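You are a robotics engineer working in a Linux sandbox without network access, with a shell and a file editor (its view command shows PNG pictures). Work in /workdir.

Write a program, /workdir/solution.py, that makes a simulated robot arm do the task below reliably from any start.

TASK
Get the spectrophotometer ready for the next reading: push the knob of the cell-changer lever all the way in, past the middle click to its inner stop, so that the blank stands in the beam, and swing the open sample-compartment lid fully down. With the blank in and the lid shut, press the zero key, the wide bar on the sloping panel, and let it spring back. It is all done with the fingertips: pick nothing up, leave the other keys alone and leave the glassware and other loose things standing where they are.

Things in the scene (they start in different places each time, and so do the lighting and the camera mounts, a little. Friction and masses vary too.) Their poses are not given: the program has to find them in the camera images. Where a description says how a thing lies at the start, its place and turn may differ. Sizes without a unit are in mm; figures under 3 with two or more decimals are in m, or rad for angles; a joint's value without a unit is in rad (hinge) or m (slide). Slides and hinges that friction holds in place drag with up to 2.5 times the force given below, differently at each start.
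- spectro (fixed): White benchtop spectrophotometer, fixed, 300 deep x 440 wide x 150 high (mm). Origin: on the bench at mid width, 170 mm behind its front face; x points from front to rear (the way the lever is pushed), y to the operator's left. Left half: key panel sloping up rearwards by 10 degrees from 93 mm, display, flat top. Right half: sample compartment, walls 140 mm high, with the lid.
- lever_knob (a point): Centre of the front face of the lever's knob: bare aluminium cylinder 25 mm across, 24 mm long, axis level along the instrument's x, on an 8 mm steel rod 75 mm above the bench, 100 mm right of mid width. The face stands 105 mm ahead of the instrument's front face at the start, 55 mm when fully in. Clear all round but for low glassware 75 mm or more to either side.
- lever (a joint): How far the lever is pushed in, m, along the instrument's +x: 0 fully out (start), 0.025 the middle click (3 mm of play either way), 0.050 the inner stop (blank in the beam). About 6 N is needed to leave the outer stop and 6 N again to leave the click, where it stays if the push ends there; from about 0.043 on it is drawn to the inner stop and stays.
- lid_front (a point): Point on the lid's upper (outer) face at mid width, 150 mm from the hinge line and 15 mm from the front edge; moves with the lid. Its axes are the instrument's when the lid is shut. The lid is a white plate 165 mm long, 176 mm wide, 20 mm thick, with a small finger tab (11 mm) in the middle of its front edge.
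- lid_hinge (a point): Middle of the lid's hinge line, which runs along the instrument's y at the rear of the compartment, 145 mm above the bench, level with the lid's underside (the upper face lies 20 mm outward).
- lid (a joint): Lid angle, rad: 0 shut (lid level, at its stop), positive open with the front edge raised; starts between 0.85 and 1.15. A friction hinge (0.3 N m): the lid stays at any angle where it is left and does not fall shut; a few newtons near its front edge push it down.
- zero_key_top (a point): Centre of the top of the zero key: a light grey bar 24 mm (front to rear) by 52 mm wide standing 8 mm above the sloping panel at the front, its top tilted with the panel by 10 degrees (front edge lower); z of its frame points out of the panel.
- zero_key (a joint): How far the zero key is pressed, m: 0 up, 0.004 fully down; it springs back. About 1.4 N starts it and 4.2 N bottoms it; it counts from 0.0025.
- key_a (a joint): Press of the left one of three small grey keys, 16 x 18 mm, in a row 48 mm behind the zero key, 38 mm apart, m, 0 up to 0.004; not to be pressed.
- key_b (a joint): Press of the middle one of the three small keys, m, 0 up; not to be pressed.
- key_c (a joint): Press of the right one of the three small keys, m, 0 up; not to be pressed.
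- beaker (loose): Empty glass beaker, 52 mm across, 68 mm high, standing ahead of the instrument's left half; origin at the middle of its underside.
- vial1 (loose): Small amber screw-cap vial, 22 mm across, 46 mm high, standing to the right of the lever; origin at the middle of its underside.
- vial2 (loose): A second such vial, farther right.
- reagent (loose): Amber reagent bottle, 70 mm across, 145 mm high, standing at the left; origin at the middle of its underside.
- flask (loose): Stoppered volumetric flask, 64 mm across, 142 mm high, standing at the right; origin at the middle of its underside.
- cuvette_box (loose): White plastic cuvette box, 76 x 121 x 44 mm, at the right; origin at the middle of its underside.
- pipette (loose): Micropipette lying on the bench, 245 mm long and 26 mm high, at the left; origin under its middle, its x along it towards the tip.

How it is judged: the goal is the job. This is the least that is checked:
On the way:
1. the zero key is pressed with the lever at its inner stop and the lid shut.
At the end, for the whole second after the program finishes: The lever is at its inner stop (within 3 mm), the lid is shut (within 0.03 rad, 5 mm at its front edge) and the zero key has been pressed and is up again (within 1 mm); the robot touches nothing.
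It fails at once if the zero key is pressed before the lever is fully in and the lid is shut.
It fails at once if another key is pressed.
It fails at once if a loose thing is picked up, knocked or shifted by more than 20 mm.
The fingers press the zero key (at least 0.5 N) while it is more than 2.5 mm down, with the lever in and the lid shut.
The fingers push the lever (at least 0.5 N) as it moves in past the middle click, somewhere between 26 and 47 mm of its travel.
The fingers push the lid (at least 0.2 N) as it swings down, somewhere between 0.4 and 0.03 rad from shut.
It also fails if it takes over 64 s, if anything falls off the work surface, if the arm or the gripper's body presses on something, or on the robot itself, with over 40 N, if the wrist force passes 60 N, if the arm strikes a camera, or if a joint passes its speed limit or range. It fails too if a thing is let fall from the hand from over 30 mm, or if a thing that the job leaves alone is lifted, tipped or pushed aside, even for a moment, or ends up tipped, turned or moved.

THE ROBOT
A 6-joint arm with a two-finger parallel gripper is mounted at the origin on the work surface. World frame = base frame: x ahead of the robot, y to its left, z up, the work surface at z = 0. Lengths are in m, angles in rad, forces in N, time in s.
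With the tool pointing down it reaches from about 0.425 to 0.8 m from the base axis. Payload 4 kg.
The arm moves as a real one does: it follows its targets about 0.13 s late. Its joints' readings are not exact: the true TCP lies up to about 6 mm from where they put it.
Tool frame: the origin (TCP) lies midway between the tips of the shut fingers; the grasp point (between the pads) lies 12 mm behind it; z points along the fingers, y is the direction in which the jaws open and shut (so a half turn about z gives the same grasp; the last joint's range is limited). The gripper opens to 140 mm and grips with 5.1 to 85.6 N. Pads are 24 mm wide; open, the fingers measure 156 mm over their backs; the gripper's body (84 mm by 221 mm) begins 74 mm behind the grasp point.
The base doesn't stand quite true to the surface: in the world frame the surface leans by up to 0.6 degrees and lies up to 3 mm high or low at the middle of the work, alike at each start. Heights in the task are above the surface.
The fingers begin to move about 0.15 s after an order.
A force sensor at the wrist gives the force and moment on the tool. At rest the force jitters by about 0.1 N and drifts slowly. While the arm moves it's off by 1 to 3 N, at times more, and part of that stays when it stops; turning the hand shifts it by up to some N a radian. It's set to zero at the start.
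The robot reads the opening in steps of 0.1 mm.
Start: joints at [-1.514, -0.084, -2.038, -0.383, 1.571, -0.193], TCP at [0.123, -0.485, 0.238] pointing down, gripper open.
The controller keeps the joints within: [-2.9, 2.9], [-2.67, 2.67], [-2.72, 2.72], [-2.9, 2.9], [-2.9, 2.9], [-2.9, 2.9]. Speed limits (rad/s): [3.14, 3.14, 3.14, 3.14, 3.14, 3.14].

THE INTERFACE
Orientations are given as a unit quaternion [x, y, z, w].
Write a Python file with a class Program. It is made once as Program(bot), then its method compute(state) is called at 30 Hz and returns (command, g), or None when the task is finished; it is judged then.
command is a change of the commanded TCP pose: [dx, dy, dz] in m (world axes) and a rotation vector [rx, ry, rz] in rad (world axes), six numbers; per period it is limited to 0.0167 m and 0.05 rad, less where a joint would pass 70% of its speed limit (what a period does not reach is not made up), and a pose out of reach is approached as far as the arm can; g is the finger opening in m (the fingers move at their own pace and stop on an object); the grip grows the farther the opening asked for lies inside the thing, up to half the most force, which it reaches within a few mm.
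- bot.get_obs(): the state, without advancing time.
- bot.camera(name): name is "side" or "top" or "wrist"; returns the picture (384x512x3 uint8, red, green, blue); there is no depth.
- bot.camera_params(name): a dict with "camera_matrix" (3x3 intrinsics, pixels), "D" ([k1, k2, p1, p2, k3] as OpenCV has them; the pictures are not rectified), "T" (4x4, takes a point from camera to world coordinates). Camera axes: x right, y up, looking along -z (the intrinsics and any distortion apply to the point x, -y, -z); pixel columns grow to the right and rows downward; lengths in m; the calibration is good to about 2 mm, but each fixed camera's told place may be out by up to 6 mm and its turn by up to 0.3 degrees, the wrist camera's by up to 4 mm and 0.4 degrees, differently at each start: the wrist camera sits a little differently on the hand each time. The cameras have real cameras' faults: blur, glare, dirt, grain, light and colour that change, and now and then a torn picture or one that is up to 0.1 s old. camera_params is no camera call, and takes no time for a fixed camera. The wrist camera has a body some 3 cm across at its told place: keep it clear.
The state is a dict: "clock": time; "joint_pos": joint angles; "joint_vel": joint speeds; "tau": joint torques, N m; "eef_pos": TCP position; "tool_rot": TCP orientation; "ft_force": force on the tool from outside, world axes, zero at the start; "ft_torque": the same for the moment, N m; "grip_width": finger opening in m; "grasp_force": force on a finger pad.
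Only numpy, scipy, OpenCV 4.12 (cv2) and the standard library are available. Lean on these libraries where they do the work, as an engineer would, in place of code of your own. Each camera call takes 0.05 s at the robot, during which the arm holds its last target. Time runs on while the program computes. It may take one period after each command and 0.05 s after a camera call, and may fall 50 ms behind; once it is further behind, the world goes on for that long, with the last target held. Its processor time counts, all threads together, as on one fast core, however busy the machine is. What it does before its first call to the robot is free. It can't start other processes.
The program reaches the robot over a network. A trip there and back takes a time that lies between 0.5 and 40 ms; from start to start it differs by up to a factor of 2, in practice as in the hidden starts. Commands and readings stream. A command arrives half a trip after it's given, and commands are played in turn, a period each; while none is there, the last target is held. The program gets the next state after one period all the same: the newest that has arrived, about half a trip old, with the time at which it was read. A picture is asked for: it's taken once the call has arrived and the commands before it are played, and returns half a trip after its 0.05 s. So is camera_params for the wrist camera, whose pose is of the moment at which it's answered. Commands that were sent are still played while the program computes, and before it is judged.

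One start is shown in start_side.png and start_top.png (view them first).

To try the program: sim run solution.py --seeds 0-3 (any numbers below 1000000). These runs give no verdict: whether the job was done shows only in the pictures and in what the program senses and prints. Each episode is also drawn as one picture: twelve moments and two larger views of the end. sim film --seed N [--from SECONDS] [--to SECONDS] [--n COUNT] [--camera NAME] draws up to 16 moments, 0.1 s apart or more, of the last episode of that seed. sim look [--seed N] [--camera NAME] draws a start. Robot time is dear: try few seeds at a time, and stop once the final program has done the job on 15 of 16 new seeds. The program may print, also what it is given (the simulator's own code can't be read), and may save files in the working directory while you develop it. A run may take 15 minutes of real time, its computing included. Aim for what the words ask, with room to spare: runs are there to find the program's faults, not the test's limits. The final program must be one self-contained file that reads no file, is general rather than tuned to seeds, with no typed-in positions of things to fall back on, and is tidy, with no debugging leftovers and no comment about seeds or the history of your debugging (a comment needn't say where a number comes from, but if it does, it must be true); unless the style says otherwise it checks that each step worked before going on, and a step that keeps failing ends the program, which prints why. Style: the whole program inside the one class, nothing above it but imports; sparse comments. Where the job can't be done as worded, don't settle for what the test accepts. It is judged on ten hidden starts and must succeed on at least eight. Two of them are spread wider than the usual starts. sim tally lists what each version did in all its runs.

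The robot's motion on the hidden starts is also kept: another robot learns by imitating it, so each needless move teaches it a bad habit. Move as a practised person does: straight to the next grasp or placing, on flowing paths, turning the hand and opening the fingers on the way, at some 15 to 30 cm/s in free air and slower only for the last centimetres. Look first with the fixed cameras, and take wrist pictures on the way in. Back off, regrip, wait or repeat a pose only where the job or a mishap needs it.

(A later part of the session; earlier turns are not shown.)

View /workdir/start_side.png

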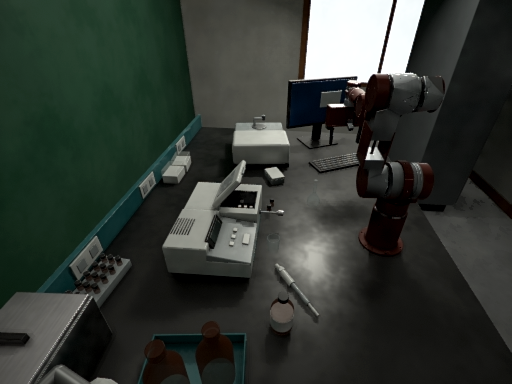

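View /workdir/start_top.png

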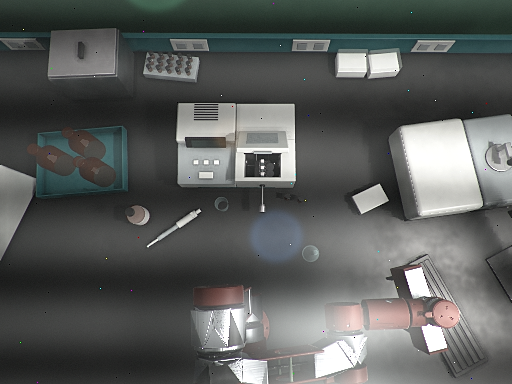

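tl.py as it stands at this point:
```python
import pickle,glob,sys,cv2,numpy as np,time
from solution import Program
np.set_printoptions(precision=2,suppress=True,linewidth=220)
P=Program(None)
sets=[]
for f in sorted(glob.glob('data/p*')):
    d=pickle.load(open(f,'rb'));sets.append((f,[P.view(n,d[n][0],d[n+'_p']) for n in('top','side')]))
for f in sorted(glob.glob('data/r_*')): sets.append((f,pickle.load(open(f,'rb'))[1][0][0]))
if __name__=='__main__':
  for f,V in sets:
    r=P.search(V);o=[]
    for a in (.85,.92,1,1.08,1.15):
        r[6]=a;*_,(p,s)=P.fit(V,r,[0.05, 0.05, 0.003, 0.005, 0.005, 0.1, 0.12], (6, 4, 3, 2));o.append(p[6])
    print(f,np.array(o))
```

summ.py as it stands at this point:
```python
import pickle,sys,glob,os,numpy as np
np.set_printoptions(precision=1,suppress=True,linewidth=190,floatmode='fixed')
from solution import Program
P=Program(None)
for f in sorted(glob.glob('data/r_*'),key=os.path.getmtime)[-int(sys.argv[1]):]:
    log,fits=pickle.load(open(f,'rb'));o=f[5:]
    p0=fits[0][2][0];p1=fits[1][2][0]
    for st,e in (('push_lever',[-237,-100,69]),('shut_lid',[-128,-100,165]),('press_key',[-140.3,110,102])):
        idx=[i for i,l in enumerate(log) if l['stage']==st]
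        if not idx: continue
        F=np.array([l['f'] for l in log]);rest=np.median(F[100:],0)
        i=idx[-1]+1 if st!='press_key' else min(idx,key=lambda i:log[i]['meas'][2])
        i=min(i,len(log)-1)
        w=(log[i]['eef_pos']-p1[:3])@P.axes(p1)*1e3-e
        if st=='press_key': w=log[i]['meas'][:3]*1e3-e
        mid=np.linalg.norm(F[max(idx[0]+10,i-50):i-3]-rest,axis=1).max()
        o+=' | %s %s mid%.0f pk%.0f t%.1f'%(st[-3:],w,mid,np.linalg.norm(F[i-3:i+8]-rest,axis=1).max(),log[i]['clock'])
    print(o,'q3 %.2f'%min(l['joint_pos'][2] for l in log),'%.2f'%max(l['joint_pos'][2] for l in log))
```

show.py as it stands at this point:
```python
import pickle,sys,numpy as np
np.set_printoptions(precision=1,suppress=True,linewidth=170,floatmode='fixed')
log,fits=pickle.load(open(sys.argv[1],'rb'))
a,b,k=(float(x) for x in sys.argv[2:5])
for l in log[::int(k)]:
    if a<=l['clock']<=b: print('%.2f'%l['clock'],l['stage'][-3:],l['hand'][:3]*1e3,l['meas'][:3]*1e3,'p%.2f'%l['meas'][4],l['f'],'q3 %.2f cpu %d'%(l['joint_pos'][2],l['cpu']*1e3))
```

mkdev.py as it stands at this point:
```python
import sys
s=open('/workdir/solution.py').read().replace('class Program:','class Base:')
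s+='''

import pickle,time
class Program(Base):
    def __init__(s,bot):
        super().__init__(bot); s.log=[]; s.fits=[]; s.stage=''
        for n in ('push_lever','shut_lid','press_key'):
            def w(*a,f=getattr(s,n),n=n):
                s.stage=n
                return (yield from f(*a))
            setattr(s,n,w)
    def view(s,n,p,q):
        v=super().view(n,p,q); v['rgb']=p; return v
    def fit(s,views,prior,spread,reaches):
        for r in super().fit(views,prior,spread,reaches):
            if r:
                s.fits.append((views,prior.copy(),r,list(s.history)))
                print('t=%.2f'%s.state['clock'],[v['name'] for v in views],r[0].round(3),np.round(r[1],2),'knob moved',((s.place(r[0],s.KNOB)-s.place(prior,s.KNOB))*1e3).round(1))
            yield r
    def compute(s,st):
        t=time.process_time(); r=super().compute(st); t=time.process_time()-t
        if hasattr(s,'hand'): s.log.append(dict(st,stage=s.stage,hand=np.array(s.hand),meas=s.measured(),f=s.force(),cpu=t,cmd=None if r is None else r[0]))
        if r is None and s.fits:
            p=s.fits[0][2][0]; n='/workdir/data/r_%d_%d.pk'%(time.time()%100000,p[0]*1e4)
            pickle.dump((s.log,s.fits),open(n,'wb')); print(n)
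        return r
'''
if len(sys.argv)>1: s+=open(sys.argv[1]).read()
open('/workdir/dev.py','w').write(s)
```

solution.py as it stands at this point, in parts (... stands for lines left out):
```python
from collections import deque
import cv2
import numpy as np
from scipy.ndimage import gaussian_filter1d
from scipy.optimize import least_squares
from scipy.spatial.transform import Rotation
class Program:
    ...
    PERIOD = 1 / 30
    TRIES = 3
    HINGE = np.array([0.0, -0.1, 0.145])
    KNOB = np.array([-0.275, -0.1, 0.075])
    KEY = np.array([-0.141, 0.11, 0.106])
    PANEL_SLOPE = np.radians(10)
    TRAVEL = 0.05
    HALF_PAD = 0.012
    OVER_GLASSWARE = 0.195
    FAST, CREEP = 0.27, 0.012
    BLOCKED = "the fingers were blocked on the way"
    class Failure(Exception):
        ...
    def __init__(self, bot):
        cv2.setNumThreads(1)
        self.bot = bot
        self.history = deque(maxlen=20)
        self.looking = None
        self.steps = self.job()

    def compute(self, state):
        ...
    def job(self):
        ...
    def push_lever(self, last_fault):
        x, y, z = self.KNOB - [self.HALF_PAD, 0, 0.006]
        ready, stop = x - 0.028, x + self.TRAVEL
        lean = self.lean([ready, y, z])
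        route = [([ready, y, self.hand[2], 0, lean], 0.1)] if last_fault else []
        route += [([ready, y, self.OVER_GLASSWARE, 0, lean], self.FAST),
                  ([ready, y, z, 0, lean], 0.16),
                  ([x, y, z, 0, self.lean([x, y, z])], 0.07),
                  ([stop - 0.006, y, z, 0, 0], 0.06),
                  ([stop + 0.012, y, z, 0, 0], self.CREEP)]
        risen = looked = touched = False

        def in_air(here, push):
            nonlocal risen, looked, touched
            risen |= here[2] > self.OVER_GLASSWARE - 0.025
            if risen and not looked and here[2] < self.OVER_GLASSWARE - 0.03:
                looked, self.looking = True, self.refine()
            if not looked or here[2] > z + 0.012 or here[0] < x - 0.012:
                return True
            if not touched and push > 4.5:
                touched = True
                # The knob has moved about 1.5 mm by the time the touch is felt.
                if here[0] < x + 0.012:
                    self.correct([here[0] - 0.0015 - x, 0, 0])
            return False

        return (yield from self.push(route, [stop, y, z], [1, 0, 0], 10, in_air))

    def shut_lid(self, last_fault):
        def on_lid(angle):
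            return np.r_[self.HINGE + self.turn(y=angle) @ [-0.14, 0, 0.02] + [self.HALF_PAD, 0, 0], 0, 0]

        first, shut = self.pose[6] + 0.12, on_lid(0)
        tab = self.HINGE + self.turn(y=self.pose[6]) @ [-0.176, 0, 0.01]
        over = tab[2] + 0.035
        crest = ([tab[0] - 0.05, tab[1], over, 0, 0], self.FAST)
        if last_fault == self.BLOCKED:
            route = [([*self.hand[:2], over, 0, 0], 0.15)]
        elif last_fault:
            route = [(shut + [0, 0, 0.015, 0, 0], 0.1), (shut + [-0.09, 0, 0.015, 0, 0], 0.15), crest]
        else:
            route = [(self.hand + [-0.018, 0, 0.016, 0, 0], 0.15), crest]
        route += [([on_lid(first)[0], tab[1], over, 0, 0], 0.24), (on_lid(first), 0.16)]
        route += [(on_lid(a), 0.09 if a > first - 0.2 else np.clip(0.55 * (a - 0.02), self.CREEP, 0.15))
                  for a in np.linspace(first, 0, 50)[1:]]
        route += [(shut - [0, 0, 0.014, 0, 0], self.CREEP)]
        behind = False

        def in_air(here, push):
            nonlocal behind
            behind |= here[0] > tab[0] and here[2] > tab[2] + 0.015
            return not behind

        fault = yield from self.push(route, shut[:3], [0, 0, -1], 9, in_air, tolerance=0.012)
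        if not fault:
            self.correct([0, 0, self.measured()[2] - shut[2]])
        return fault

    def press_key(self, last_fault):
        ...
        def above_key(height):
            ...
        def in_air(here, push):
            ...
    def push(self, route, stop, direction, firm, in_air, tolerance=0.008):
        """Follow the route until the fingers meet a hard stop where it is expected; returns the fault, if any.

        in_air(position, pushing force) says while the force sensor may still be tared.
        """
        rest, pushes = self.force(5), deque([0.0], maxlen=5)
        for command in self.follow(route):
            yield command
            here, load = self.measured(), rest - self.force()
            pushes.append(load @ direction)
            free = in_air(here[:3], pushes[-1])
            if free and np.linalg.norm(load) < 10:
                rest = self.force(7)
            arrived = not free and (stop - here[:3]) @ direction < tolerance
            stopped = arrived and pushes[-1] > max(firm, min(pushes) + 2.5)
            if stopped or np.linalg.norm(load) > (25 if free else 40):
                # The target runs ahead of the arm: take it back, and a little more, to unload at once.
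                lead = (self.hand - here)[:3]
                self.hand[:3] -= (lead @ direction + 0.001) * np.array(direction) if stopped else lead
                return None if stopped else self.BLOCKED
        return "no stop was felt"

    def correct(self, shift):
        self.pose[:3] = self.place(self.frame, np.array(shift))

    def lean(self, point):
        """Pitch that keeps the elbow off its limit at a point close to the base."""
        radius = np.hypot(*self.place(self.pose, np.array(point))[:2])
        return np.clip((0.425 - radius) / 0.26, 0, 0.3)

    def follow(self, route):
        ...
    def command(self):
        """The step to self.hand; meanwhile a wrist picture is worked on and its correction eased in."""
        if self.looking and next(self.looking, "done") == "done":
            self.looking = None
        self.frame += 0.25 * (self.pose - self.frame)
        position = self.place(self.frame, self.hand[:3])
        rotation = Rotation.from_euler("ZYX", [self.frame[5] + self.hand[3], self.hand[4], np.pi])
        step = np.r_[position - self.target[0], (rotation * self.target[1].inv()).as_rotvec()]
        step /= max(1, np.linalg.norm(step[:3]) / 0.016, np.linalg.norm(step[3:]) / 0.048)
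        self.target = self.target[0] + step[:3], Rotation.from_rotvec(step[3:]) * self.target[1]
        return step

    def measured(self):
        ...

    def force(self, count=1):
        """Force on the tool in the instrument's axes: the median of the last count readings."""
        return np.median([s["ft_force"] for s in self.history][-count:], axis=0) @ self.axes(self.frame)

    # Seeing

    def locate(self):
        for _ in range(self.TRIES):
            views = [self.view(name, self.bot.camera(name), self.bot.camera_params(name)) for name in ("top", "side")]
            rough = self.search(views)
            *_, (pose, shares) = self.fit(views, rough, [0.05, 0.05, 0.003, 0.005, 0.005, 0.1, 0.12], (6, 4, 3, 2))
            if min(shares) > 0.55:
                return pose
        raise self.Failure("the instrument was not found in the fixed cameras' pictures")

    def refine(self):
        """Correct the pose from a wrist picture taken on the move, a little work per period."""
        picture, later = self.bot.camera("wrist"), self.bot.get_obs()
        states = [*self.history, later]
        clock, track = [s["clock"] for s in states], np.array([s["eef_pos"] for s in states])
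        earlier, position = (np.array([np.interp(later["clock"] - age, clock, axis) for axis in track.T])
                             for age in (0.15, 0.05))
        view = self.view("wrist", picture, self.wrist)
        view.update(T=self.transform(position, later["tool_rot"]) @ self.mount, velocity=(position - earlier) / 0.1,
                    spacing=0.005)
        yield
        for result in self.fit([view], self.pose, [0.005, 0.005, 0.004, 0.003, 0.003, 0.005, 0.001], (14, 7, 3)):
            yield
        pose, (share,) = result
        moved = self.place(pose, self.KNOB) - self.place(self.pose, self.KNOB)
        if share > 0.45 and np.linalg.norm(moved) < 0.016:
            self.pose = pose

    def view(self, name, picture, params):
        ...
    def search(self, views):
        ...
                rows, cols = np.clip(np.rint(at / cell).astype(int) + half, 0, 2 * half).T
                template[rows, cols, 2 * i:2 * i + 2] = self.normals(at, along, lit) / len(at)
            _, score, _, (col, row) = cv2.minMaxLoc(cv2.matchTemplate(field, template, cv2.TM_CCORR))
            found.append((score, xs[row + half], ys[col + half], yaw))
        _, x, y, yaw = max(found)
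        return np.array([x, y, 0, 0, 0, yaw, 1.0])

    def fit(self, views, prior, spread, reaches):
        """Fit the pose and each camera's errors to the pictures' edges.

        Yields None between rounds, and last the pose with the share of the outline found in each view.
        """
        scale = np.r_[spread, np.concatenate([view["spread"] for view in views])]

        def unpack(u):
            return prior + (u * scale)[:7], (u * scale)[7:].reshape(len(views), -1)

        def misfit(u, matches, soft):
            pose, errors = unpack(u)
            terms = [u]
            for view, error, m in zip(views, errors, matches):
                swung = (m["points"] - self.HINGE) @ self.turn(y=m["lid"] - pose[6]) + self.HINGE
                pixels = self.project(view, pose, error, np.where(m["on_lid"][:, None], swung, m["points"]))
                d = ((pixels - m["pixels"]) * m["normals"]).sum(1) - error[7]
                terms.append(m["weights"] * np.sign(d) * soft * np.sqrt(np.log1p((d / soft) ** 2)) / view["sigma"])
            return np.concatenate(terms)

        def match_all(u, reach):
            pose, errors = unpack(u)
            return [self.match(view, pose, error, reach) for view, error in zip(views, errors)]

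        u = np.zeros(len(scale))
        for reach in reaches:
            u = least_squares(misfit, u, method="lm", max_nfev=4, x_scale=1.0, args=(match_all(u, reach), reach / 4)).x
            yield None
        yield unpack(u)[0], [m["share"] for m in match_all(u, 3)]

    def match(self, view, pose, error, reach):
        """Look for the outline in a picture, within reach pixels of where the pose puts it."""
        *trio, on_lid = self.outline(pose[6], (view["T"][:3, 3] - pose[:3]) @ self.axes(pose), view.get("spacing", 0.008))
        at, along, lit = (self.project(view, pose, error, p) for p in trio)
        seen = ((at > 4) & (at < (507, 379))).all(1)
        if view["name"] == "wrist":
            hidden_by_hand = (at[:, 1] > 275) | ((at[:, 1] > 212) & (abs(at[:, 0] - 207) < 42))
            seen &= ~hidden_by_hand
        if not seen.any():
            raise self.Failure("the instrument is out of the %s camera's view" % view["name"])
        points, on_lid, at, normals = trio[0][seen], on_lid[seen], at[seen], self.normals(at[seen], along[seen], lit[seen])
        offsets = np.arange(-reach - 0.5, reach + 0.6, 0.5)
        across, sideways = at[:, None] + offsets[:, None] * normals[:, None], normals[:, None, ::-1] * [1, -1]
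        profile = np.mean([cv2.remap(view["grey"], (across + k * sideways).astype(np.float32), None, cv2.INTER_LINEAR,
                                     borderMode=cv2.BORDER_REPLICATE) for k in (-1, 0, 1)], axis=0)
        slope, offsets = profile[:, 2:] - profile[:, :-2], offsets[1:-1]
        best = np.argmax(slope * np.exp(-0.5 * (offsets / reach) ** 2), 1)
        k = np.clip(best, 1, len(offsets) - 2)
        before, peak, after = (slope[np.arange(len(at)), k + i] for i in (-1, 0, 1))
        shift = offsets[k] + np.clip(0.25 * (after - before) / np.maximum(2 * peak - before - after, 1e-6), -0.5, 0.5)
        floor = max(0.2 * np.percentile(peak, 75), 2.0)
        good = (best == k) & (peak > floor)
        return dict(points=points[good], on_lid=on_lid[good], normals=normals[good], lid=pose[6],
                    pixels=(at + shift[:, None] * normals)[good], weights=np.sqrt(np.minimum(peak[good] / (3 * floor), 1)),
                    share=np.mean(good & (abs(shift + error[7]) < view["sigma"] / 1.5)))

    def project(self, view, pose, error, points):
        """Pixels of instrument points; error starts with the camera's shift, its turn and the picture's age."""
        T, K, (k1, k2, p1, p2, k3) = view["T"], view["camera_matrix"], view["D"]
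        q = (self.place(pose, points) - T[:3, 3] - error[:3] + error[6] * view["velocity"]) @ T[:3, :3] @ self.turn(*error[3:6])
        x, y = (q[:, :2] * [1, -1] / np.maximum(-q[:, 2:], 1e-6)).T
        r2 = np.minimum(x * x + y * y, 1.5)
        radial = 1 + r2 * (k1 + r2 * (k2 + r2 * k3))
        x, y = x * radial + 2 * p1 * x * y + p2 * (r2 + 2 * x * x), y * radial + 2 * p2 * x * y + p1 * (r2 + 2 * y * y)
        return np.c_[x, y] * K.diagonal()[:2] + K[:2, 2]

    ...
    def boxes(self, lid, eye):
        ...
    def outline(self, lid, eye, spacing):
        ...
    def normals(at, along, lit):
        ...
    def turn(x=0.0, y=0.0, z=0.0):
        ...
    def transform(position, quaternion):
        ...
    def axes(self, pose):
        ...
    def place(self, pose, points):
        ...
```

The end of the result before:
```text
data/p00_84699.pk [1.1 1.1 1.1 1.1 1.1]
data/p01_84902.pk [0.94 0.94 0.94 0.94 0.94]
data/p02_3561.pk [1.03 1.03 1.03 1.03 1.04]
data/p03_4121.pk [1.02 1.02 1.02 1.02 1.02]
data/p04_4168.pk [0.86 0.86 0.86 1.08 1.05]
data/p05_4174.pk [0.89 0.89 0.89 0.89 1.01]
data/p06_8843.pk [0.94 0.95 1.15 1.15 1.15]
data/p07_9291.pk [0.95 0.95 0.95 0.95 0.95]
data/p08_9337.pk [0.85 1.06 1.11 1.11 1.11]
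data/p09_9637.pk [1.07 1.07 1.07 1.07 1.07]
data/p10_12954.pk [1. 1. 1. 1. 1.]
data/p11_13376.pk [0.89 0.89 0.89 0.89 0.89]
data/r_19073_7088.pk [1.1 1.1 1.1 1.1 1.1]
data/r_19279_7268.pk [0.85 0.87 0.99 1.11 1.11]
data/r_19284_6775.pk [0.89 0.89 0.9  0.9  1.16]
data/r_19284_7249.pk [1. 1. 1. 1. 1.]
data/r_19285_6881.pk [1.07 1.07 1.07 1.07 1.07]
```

```bash
cd /workdir; python3 - <<'E'
s=open('solution.py').read()
def rep(a,b):
    global s
    assert s.count(a)==1,a
    s=s.replace(a,b)
rep('''        rest, pushes = self.force(5), deque([0.0], maxlen=5)
        for command in self.follow(route):
            yield command
            here, load = self.measured(), rest - self.force()
''','''        pushes = deque(maxlen=5)
        for period, command in enumerate(self.follow(route)):
            yield command
            if period < 12:  # still coming off the last contact
                continue
            here, load = self.measured(), self.tare - self.force()
''')
rep("                rest = self.force(7)","                self.tare = self.force(7)")
rep("        self.looking = None\n        self.steps","        self.tare = np.zeros(3)\n        self.looking = None\n        self.steps")
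rep('''    def correct(self, shift):
        self.pose[:3] = self.place(self.frame, np.array(shift))

''','')
rep("self.correct([here[0] - 0.0015 - x, 0, 0])","self.pose[:3] = self.place(self.frame, np.array([here[0] - 0.0015 - x, 0, 0]))")
rep('''            self.correct([0, 0, self.measured()[2] - shut[2]])
''','''            # The shut lid tells the instrument's height better than the cameras do.
            rise = self.measured()[2] - shut[2]
            self.pose[2] += rise
            self.frame[2] += rise
            self.hand[2] -= rise
''')
rep("[stop - 0.006, y, z, 0, 0]","[stop - 0.005, y, z, 0, 0]")
rep('''            rough = self.search(views)
            *_, (pose, shares) = self.fit(views, rough, [0.05, 0.05, 0.003, 0.005, 0.005, 0.1, 0.12], (6, 4, 3, 2))
            if min(shares) > 0.55:
                return pose
''','''            rough, spread = self.search(views), [0.05, 0.05, 0.004, 0.005, 0.005, 0.1, 0.03]
            *_, (pose, errors, _) = self.fit(views, rough, spread, (6, 4, 2))
            rough[6] = max(np.arange(0.76, 1.25, 0.03), key=lambda lid: sum(
                self.match(view, np.r_[pose[:6], lid], error, 2)["lid_score"] for view, error in zip(views, errors)))
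            *_, (pose, _, shares) = self.fit(views, rough, spread, (2, 2), (pose, errors))
            if min(shares) > 0.55:
                return pose
''')
rep("def fit(self, views, prior, spread, reaches):","def fit(self, views, prior, spread, reaches, start=None):")
rep("and last the pose with the share of the outline found in each view.","and last the pose, the errors and the share of the outline found in each view.")
rep("        u = np.zeros(len(scale))\n","        u = np.r_[start[0][:6] - prior[:6], 0, start[1].ravel()] / scale if start else np.zeros(len(scale))\n")
rep('yield unpack(u)[0], [m["share"]','yield *unpack(u), [m["share"]')
rep("pose, (share,) = result","pose, _, (share,) = result")
a=s.index("        return dict(points=points[good]");b=s.index("    def project(")
s=s[:a]+'''        weights = np.sqrt(np.clip(peak / (3 * floor), 0, 1))
        miss = abs(shift + error[7]) / view["sigma"]
        return dict(points=points[good], on_lid=on_lid[good], normals=normals[good], weights=weights[good],
                    pixels=(at + shift[:, None] * normals)[good], lid=pose[6], share=np.mean(good & (miss < 0.7)),
                    lid_score=np.sum((good * weights ** 2 * np.exp(-(miss / 0.7) ** 2) - 0.2)[on_lid]))

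'''+s[b:]
open('solution.py','w').write(s)
d=open('mkdev.py').read()
d=d.replace("def fit(s,views,prior,spread,reaches):","def fit(s,views,prior,spread,reaches,*a):").replace("spread,reaches):\n            if r:","spread,reaches,*a):\n            if r and reaches!=(6,4,2):").replace("np.round(r[1],2)","np.round(r[2],2)").replace("import pickle,time\n","import pickle,time\nnp.set_printoptions(suppress=True,linewidth=200)\n")
open('mkdev.py','w').write(d)
E
cat > tl2.py <<'E'
from tl import *
for f,V in sets:
    t=time.process_time()
    r=P.search(V);sp=[0.05, 0.05, 0.004, 0.005, 0.005, 0.1, 0.03]
    *_,(p,e,s)=P.fit(V,r,sp,(6,4,2))
    A=np.arange(.76,1.25,.03);S=np.array([sum(P.match(v,np.r_[p[:6],a],x,2)['lid_score'] for v,x in zip(V,e)) for a in A])
    r[6]=A[S.argmax()];*_,(p,e,s)=P.fit(V,r,sp,(2,2),(p,e))
    print(f[5:12],'%.3f z%.1f'%(p[6],p[2]*1e3),S.round().astype(int),np.array(s),'%.2f'%(time.process_time()-t))
E
OMP_NUM_THREADS=1 python3 tl2.py
```

```text
p00_846 1.098 z-2.5 [-10 -10 -10 -10 -10  -9 -10 -10 -10  -7   4  36  10  -5  -7  -8  -6] [0.98 0.92] 0.37
p01_849 0.942 z-2.6 [ -9  -8  -7  -4  -1  15  43  27   6  -5 -10 -11 -12  -9  -9  -9  -8] [0.99 0.94] 0.37
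p02_356 1.035 z-1.6 [-8 -8 -9 -9 -8 -6 -6 -4  7 35 10 -3 -5 -6 -8 -9 -9] [0.95 0.88] 0.37
p03_412 1.023 z-5.3 [-11 -10 -10  -9  -9  -7  -4  -1  26  33  14   2  -7  -7  -8  -8  -9] [0.95 0.93] 0.37
p04_416 0.863 z-3.1 [ -4  -2   4  28  31   1  -6  -9  -8  -8  -9  -9 -10  -3  -8  -9  -9] [0.98 0.92] 0.36
p05_417 0.887 z1.2 [ -7  -6  -2   5  24  20  10  11  -4  -9 -10 -11 -11 -13 -13 -10 -10] [0.91 0.89] 0.37
p06_884 1.150 z-1.2 [-11 -10 -10  -9  -9  -8  -8  -9 -12 -12 -11  -1  17  33   9   0  -3] [0.97 0.95] 0.37
p07_929 0.946 z-1.5 [-10 -10  -8  -6  -4   7  37  25   0  -4  -8  -8 -10  -8  -6 -11  -6] [0.89 0.87] 0.36
p08_933 1.113 z-1.6 [ -9  -8  -8  -7  -8 -11 -11  -8 -11  -8  -4  18  29  -1  -4  -5  -6] [0.96 0.92] 0.36
p09_963 1.067 z-3.6 [ -9 -10 -10  -8  -7  -7  -5  -2   1  14  39  20   6  -5  -7  -8  -8] [1.   0.89] 0.36
p10_129 1.002 z-4.5 [  0  -3  -7  -9  -8  -9 -11  -3  25   6  -3  -5  -7  -7  -5  -5  -6] [0.97 0.92] 0.35
p11_133 0.889 z-0.5 [ -7  -5   1  12  33  32  15   1  -9 -12 -12 -13 -12 -11  -9  -9  -8] [1.   0.94] 0.36
r_19073 1.098 z-2.5 [-10 -10 -10 -10 -10  -9 -10 -10 -10  -7   4  36  10  -5  -7  -8  -6] [0.99 0.92] 0.36
r_19279 1.113 z-1.7 [ -9  -8  -8  -7  -8 -11 -11  -8 -11  -8  -4  18  30  -1  -4  -5  -6] [0.96 0.93] 0.37
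r_19284 0.899 z-0.8 [ -8  -7  -1   9  25  28  17   2 -10 -12 -13 -13 -12 -12  -9  -9  -8] [0.96 0.91] 0.37
r_19284 1.002 z-4.5 [ -1  -4  -8  -9  -8  -9 -11  -4  22   6  -3  -5  -7  -8  -5  -6  -6] [0.97 0.92] 0.39
r_19285 1.067 z-3.7 [-10  -9  -9  -9  -9  -7  -5  -3   1  14  38  21   6  -5  -7  -7  -8] [1.   0.89] 0.38
```

```bash
cd /workdir; python3 - <<'E'
s=open('solution.py').read()
a=s.index("    def locate(");b=s.index("    def refine(")
s=s[:a]+'''    def locate(self):
        spread = [0.05, 0.05, 0.004, 0.005, 0.005, 0.1, 0.03]
        for tries_left in reversed(range(self.TRIES)):
            views = [self.view(name, self.bot.camera(name), self.bot.camera_params(name)) for name in ("top", "side")]
            rough = self.search(views)
            *_, (pose, errors, _) = self.fit(views, rough, spread, (6, 4, 2))
            lid_score, rough[6] = max(
                (sum(self.match(view, np.r_[pose[:6], lid], error, 2)["lid_score"] for view, error in zip(views, errors)), lid)
                for lid in np.arange(0.75, 1.26, 0.025))
            *_, (pose, _, shares) = self.fit(views, rough, spread, (2, 2), (pose, errors))
            # One good view will do if the other stays spoilt.
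            if lid_score > 4 and (min(shares) > 0.6 or not tries_left and max(shares) > 0.7):
                return pose
        raise self.Failure("the instrument and its open lid were not found in the fixed cameras' pictures")

'''+s[b:]
open('solution.py','w').write(s)
E
python3 mkdev.py; sim run dev.py --seeds 8-11; python3 summ.py 4
```

```text
seed 8: ran (14.86 s, 0.42 s of it while the program computed)
  peaks (forces smoothed over 0.04 s; joint_speed as a share of its limit): {'wrist_N': 25.32, 'joint_speed': 0.34}
  printed:
    t=0.00 ['top', 'side'] [ 0.727  0.    -0.002  0.     0.003 -0.211  1.112] [0.96 0.93] knob moved [ 5.1 -8.5 -0.9]
    t=3.34 ['wrist'] [ 0.724  0.009 -0.004  0.     0.003 -0.213  1.112] [0.85] knob moved [-2.9  9.6 -1.9]
    Lever in, lid shut, zero key pressed and released.
    /workdir/data/r_19400_7267.pk
seed 9: ran (14.49 s, 0.42 s of it while the program computed)
  peaks (forces smoothed over 0.04 s; joint_speed as a share of its limit): {'wrist_N': 29.02, 'joint_speed': 0.32}
  printed:
    t=0.00 ['top', 'side'] [ 0.688  0.029 -0.004  0.006  0.001  0.221  1.069] [0.99 0.9 ] knob moved [-2.7 -1.5 -4.2]
    t=3.07 ['wrist'] [ 0.681  0.03  -0.004  0.006  0.001  0.221  1.069] [0.84] knob moved [-6.9  0.6  0.3]
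    Lever in, lid shut, zero key pressed and released.
    /workdir/data/r_19400_6881.pk
seed 10: ran (14.65 s, 0.42 s of it while the program computed)
  peaks (forces smoothed over 0.04 s; joint_speed as a share of its limit): {'wrist_N': 32.14, 'joint_speed': 0.33}
  printed:
    t=0.00 ['top', 'side'] [ 0.725 -0.111 -0.005  0.001  0.002 -0.304  1.002] [0.97 0.92] knob moved [  2.1 -11.9  -3.9]
    t=3.09 ['wrist'] [ 0.721 -0.103 -0.005  0.     0.002 -0.302  1.002] [0.83] knob moved [-4.2  7.4 -0.2]
    Lever in, lid shut, zero key pressed and released.
    /workdir/data/r_19399_7249.pk
seed 11: ran (14.38 s, 0.42 s of it while the program computed)
  peaks (forces smoothed over 0.04 s; joint_speed as a share of its limit): {'wrist_N': 27.92, 'joint_speed': 0.34}
  printed:
    t=0.00 ['top', 'side'] [ 0.678 -0.004 -0.001  0.004  0.003  0.105  0.897] [0.96 0.91] knob moved [-5.1 -0.5 -0.2]
    t=2.99 ['wrist'] [ 0.672 -0.003 -0.001  0.004  0.004  0.102  0.897] [0.72] knob moved [-5.8  2.2  0. ]
    Lever in, lid shut, zero key pressed and released.
    /workdir/data/r_19400_6775.pk
seed 8 drawn, picture: /workdir/pics/film_22_8.png
seed 9 drawn, picture: /workdir/pics/film_22_9.png
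seed 10 drawn, picture: /workdir/pics/film_22_10.png
seed 11 drawn, picture: /workdir/pics/film_22_11.png
4 run
r_19399_7249.pk | ver [ 0.3 -1.2  2.6] mid18 pk35 t5.2 | lid [ 0.9 -1.5 -0.0] mid3 pk31 t10.0 | key [ 0.6 -0.9  2.4] mid4 pk22 t12.6 q3 -2.54 -1.15
r_19400_7267.pk | ver [-0.9 -0.9  4.3] mid19 pk28 t5.2 | lid [ 0.4 -1.2 -0.0] mid7 pk17 t10.3 | key [ 0.4 -0.9  2.7] mid4 pk22 t12.8 q3 -2.53 -1.10
r_19400_6775.pk | ver [-2.1 -1.6  6.3] mid19 pk29 t4.9 | lid [-0.0 -2.0 -0.0] mid5 pk27 t9.8 | key [ 0.3 -1.3  3.2] mid4 pk24 t12.4 q3 -2.55 -1.35
r_19400_6881.pk | ver [-1.8 -1.4  3.2] mid19 pk31 t5.0 | lid [-0.5 -1.6 -0.0] mid5 pk18 t9.9 | key [ 0.2 -1.4  2.8] mid3 pk24 t12.5 q3 -2.54 -1.15
```

View /workdir/pics/film_22_10.png

```bash
cd /workdir; cat > tw.py <<'E'
import pickle,glob,os,sys,cv2,numpy as np
from solution import Program
np.set_printoptions(precision=1,suppress=True,linewidth=220)
P=Program(None);ims=[];rng=np.random.default_rng(0)
for f in sorted(glob.glob('data/r_*'),key=os.path.getmtime)[-int(sys.argv[1]):]:
    log,fits=pickle.load(open(f,'rb'));(v,),prior,(pose,e,s),_=fits[1]
    im=v['rgb'][:,:,::-1].copy();m=P.match(v,pose,e[0],3)
    pts=P.outline(pose[6],(v['T'][:3,3]-pose[:3])@P.axes(pose),.005)[0]
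    for p in P.project(v,pose,e[0],pts): 
        if abs(p).max()<1e3: cv2.circle(im,tuple(p.round().astype(int)),1,(0,0,255),-1)
    for p in m['pixels']: cv2.circle(im,tuple(p.round().astype(int)),1,(0,200,0),-1)
    ims.append(im);o=[]
    for d in ([6,6],[-6,6],[6,-6],[-6,-6]):
        pr=pose.copy();pr[:2]+=np.array(d)*1.5e-3
        *_,(p2,_,s2)=P.fit([v],pr,[0.005, 0.005, 0.004, 0.003, 0.003, 0.005, 0.001],(14,7,3))
        o+=[*((P.place(p2,P.KNOB)-P.place(pose,P.KNOB))*1e3)[:2],s2[0]*100]
    print(f,'err mm/mrad/ms',e[0][:7]*1e3,v['velocity']*1e3,np.array(o))
while len(ims)%4: ims.append(ims[0]*0)
cv2.imwrite('/tmp/z.png',np.vstack([np.hstack(ims[i:i+4]) for i in range(0,len(ims),4)]))
E
python3 tw.py 4; python3 show.py data/r_19399_7249.pk 4.7 5.5 1;  python3 show.py data/r_19399_7249.pk 8.7 10.3 2; python3 show.py data/r_19399_7249.pk 11.4 12.9 2
```

View /tmp/z.png

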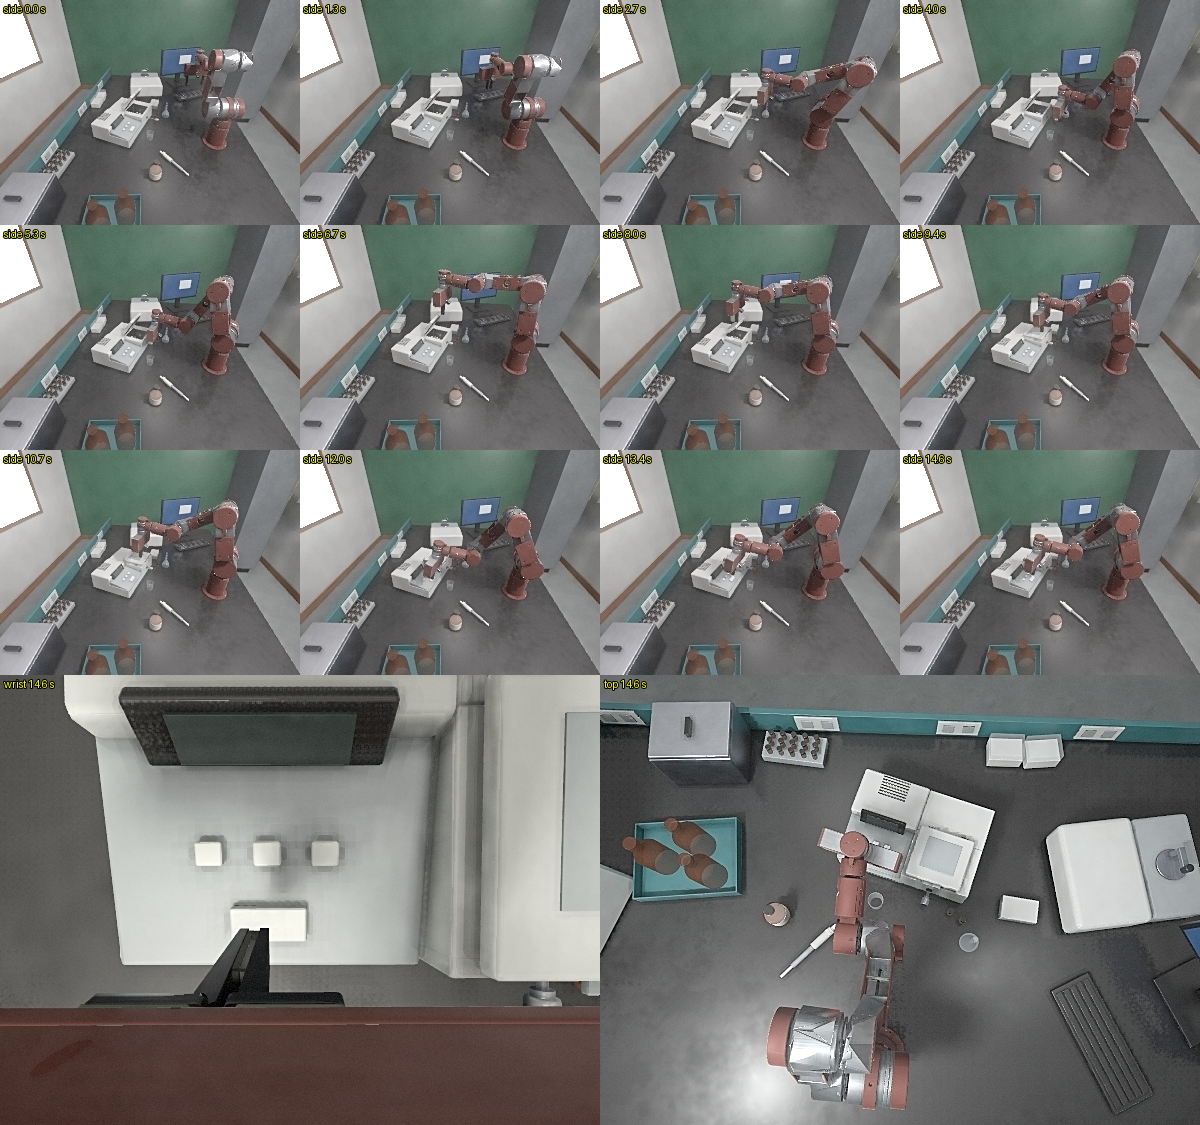

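```text
data/r_19399_7249.pk err mm/mrad/ms [ 0.7 -1.2  0.1  0.8  0.1 -1.3 13.4] [   6.    12.  -156.8] [ 0.1  3.9 72.6 -3.3  3.2 80.1 -0.2  0.5 74.  -2.7  1.2 72.1]
data/r_19400_7267.pk err mm/mrad/ms [ 0.4 -1.4  0.5  1.1 -0.8 -0.3 55. ] [   2.5    8.3 -158.4] [ 0.   3.5 78.1 -3.1  3.3 80.9  1.6 -0.8 48.5 -3.1  0.5 83.7]
data/r_19400_6775.pk err mm/mrad/ms [ 0.9 -0.2  0.   1.1 -0.5  0.6  0.7] [   4.3    8.2 -157.3] [ 8.4  3.1 30.5 -5.7  1.6 75.1 -3.5 -1.4 69.1 -5.7 -1.2 76.1]
data/r_19400_6881.pk err mm/mrad/ms [ 1.1 -0.1 -0.   0.9  0.2 -0.3 -6.9] [   3.7    6.2 -158.4] [ 3.6  3.7 69.9 -3.1  1.4 88.4 -0.  -1.3 82.  -3.1 -1.4 88.4]
4.72 ver [-239.4 -100.0   69.0] [-242.7 -101.2   69.8] p-0.00 [-3.7 -1.6  1.8] q3 -2.35 cpu 0
4.76 ver [-239.0 -100.0   69.0] [-241.8 -101.2   69.8] p-0.00 [-2.7 -1.5  0.8] q3 -2.35 cpu 0
4.79 ver [-238.6 -100.0   69.0] [-241.0 -101.2   69.8] p-0.00 [-1.5 -1.6 -0.9] q3 -2.34 cpu 0
4.83 ver [-238.2 -100.0   69.0] [-240.4 -101.1   69.8] p-0.00 [-2.2 -1.3  1.2] q3 -2.34 cpu 0
4.86 ver [-237.8 -100.0   69.0] [-239.8 -101.2   69.8] p-0.00 [-0.4 -1.6 -1.3] q3 -2.34 cpu 0
4.89 ver [-237.4 -100.0   69.0] [-239.3 -101.2   69.8] p-0.00 [-1.3 -1.6 -0.8] q3 -2.34 cpu 0
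4.92 ver [-237.0 -100.0   69.0] [-239.0 -101.2   69.8] p-0.00 [-1.9 -1.3 -0.3] q3 -2.34 cpu 0
4.96 ver [-236.6 -100.0   69.0] [-238.6 -101.2   69.8] p-0.00 [-1.5 -1.7 -0.9] q3 -2.34 cpu 0
4.99 ver [-236.2 -100.0   69.0] [-238.2 -101.2   69.8] p-0.00 [-2.1 -1.7 -0.9] q3 -2.33 cpu 0
5.03 ver [-235.8 -100.0   69.0] [-237.8 -101.2   69.8] p-0.00 [-2.1 -2.2 -0.8] q3 -2.33 cpu 0
5.06 ver [-235.4 -100.0   69.0] [-237.4 -101.2   69.8] p-0.00 [-1.5 -2.0 -1.1] q3 -2.33 cpu 0
5.09 ver [-235.0 -100.0   69.0] [-237.0 -101.2   69.8] p-0.00 [-1.6 -1.9 -1.5] q3 -2.33 cpu 0
5.12 ver [-234.6 -100.0   69.0] [-236.8 -101.2   69.7] p-0.00 [-7.8 -1.3  3.6] q3 -2.33 cpu 0
5.16 lid [-237.8 -100.0   69.0] [-236.7 -101.2   69.6] p-0.00 [-14.3  -1.0   9.7] q3 -2.33 cpu 1
5.19 lid [-237.9 -100.0   69.1] [-236.7 -101.2   69.6] p-0.00 [-20.9  -0.5  16.3] q3 -2.33 cpu 0
5.22 lid [-238.1 -100.0   69.3] [-236.6 -101.2   69.6] p-0.00 [-26.7  -0.4  22.2] q3 -2.33 cpu 0
5.26 lid [-238.5 -100.0   69.7] [-236.6 -101.2   69.6] p-0.00 [-25.1  -0.4  20.8] q3 -2.33 cpu 0
5.29 lid [-239.3 -100.0   70.4] [-236.7 -101.2   69.6] p-0.00 [-15.1  -1.3  13.0] q3 -2.33 cpu 0
5.33 lid [-240.3 -100.0   71.4] [-236.9 -101.2   69.7] p-0.00 [-3.1 -2.3  1.6] q3 -2.33 cpu 0
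5.36 lid [-241.7 -100.0   73.0] [-236.9 -101.0   70.0] p-0.00 [ 0.9 -1.7 -1.1] q3 -2.33 cpu 0
5.39 lid [-243.2 -100.0   75.3] [-236.9 -100.7   70.5] p-0.00 [ 1.4 -1.2 -0.8] q3 -2.33 cpu 0
5.42 lid [-244.8 -100.0   78.2] [-237.0 -100.6   71.3] p-0.01 [ 1.6 -1.6 -1.2] q3 -2.33 cpu 0
5.46 lid [-246.2 -100.0   81.9] [-237.7 -100.7   72.1] p-0.01 [ 1.8 -2.1 -0.8] q3 -2.33 cpu 0
5.49 lid [-247.0 -100.0   86.4] [-238.9 -100.8   73.0] p-0.01 [ 1.6 -1.3 -0.9] q3 -2.34 cpu 0
8.72 lid [-126.2 -100.0  174.8] [-124.8 -100.5  181.2] p-0.00 [-0.5 -1.3  1.3] q3 -1.82 cpu 0
8.79 lid [-126.5 -100.0  173.6] [-125.3 -100.6  178.9] p-0.00 [-0.0 -1.4  0.8] q3 -1.83 cpu 0
8.86 lid [-126.7 -100.0  172.6] [-125.5 -100.7  177.2] p-0.00 [-0.2 -0.9  1.2] q3 -1.83 cpu 0
8.93 lid [-126.9 -100.0  171.7] [-125.8 -100.8  175.8] p-0.01 [-0.3 -0.5  1.2] q3 -1.83 cpu 0
8.99 lid [-127.0 -100.0  170.8] [-126.0 -100.9  174.6] p-0.01 [-0.3 -0.5  1.8] q3 -1.84 cpu 0
9.06 lid [-127.2 -100.0  170.0] [-126.1 -100.9  173.7] p-0.01 [ 0.4 -0.7  1.3] q3 -1.84 cpu 0
9.12 lid [-127.3 -100.0  169.2] [-126.3 -101.0  172.8] p-0.01 [ 0.5 -0.5  1.5] q3 -1.84 cpu 0
9.19 lid [-127.5 -100.0  168.4] [-126.5 -101.0  171.9] p-0.01 [ 0.3 -0.3  1.4] q3 -1.84 cpu 0
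9.26 lid [-127.6 -100.0  167.6] [-126.6 -101.0  171.0] p-0.01 [ 0.4 -1.0  1.6] q3 -1.84 cpu 0
9.32 lid [-127.7 -100.0  166.8] [-126.8 -101.1  170.2] p-0.01 [ 0.6 -1.0  0.9] q3 -1.85 cpu 0
9.39 lid [-127.8 -100.0  166.1] [-126.9 -101.1  169.4] p-0.01 [ 0.5 -1.0  1.4] q3 -1.85 cpu 0
9.46 lid [-127.9 -100.0  165.3] [-127.1 -101.1  168.6] p-0.01 [ 0.5 -0.7  1.2] q3 -1.85 cpu 0
9.53 lid [-128.0 -100.0  164.5] [-127.2 -101.2  167.7] p-0.00 [ 0.3 -0.3  1.4] q3 -1.85 cpu 0
9.59 lid [-128.0 -100.0  163.7] [-127.4 -101.2  167.0] p-0.00 [ 0.4 -0.6  1.5] q3 -1.85 cpu 0
9.66 lid [-128.0 -100.0  162.9] [-127.5 -101.2  166.1] p-0.00 [ 0.2 -0.3  1.5] q3 -1.85 cpu 0
9.72 lid [-128.0 -100.0  162.1] [-127.5 -101.3  165.3] p-0.00 [ 0.1 -0.6  1.7] q3 -1.85 cpu 0
9.79 lid [-128.0 -100.0  161.3] [-127.6 -101.4  164.4] p-0.00 [ 0.0 -1.1  1.8] q3 -1.86 cpu 0
9.86 lid [-128.0 -100.0  160.5] [-127.6 -101.4  163.6] p-0.00 [-0.6 -1.0  1.7] q3 -1.86 cpu 0
9.93 lid [-128.0 -100.0  159.7] [-127.5 -101.4  163.2] p-0.01 [-4.7 -0.9  4.7] q3 -1.86 cpu 0
9.99 lid [-128.0 -100.0  158.9] [-127.2 -101.5  163.1] p-0.01 [-8.2 -0.5  9.0] q3 -1.86 cpu 0
10.06 key [-128.0 -100.0  166.2] [-127.1 -101.5  165.0] p-0.01 [-15.8  -0.0  17.6] q3 -1.86 cpu 0
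10.12 key [-128.0 -100.0  167.1] [-127.0 -101.5  165.0] p-0.01 [-18.1   0.7  21.2] q3 -1.86 cpu 0
10.19 key [-128.0  -99.9  169.5] [-127.4 -101.8  165.3] p-0.01 [ 1.8 -1.5  0.7] q3 -1.86 cpu 0
10.26 key [-128.1  -99.1  174.1] [-128.3 -101.8  165.6] p-0.00 [ 1.0 -2.2 -0.0] q3 -1.86 cpu 0
11.46 key [-145.2  109.8  129.9] [-147.6  103.4  154.0] p-0.18 [ 1.0 -0.0 -0.6] q3 -1.98 cpu 0
11.53 key [-144.0  110.0  123.2] [-147.3  107.7  145.0] p-0.18 [ 0.6 -0.6 -0.4] q3 -1.98 cpu 0
11.59 key [-143.1  110.0  117.8] [-146.3  109.6  136.7] p-0.18 [ 2.1 -1.8  0.8] q3 -1.97 cpu 0
11.66 key [-142.4  110.0  114.1] [-145.0  110.2  129.4] p-0.18 [ 1.2 -1.2 -0.9] q3 -1.97 cpu 0
11.72 key [-142.0  110.0  111.6] [-144.0  110.2  123.1] p-0.18 [ 0.9 -2.1 -0.1] q3 -1.97 cpu 0
11.79 key [-141.7  110.0  109.9] [-143.2  110.3  118.1] p-0.18 [ 1.1 -0.8 -0.7] q3 -1.97 cpu 0
11.86 key [-141.5  110.0  108.6] [-142.5  110.1  114.8] p-0.18 [ 1.0 -1.7 -0.1] q3 -1.97 cpu 0
11.93 key [-141.3  110.0  107.6] [-141.7  109.8  112.8] p-0.18 [ 1.5 -1.9 -0.6] q3 -1.97 cpu 0
11.99 key [-141.1  110.0  106.8] [-141.2  109.6  111.3] p-0.18 [ 1.6 -1.9 -0.3] q3 -1.97 cpu 0
12.06 key [-141.0  110.0  106.0] [-140.8  109.4  110.2] p-0.18 [ 1.3 -1.5 -0.3] q3 -1.97 cpu 0
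12.12 key [-140.9  110.0  105.4] [-140.6  109.2  109.1] p-0.18 [ 1.4 -1.6 -0.2] q3 -1.97 cpu 0
12.19 key [-140.8  110.0  104.7] [-140.5  109.1  108.3] p-0.18 [ 0.1 -2.1  1.4] q3 -1.97 cpu 0
12.26 key [-140.7  110.0  104.1] [-140.4  109.1  107.5] p-0.18 [-0.1 -1.8  1.8] q3 -1.97 cpu 0
12.32 key [-140.5  110.0  103.4] [-140.2  109.1  106.8] p-0.18 [-0.7 -1.7  2.3] q3 -1.97 cpu 0
12.39 key [-140.4  110.0  102.8] [-140.1  109.1  106.2] p-0.18 [-1.3 -1.7  2.6] q3 -1.96 cpu 0
12.46 key [-140.3  110.0  102.1] [-140.0  109.1  105.5] p-0.18 [-1.8 -2.1  3.3] q3 -1.96 cpu 0
12.53 key [-140.2  110.0  101.4] [-139.9  109.1  104.8] p-0.18 [-1.9 -2.0  3.6] q3 -1.96 cpu 0
12.59 key [-140.9  110.0  105.5] [-139.8  109.2  104.5] p-0.18 [-10.5  -4.1  11.4] q3 -1.96 cpu 0
12.66 key [-141.1  110.0  106.4] [-139.7  109.1  104.4] p-0.18 [-14.1  -4.8  14.9] q3 -1.96 cpu 0
12.72 key [-141.5  110.0  108.9] [-139.9  109.1  105.2] p-0.18 [-1.7 -0.9  2.6] q3 -1.96 cpu 0
12.79 key [-142.4  110.0  113.8] [-140.0  109.1  106.7] p-0.18 [-1.0 -1.2  2.4] q3 -1.96 cpu 0
12.86 key [-143.7  110.0  121.2] [-140.3  108.9  108.3] p-0.18 [ 1.9 -0.4  0.8] q3 -1.96 cpu 0
```

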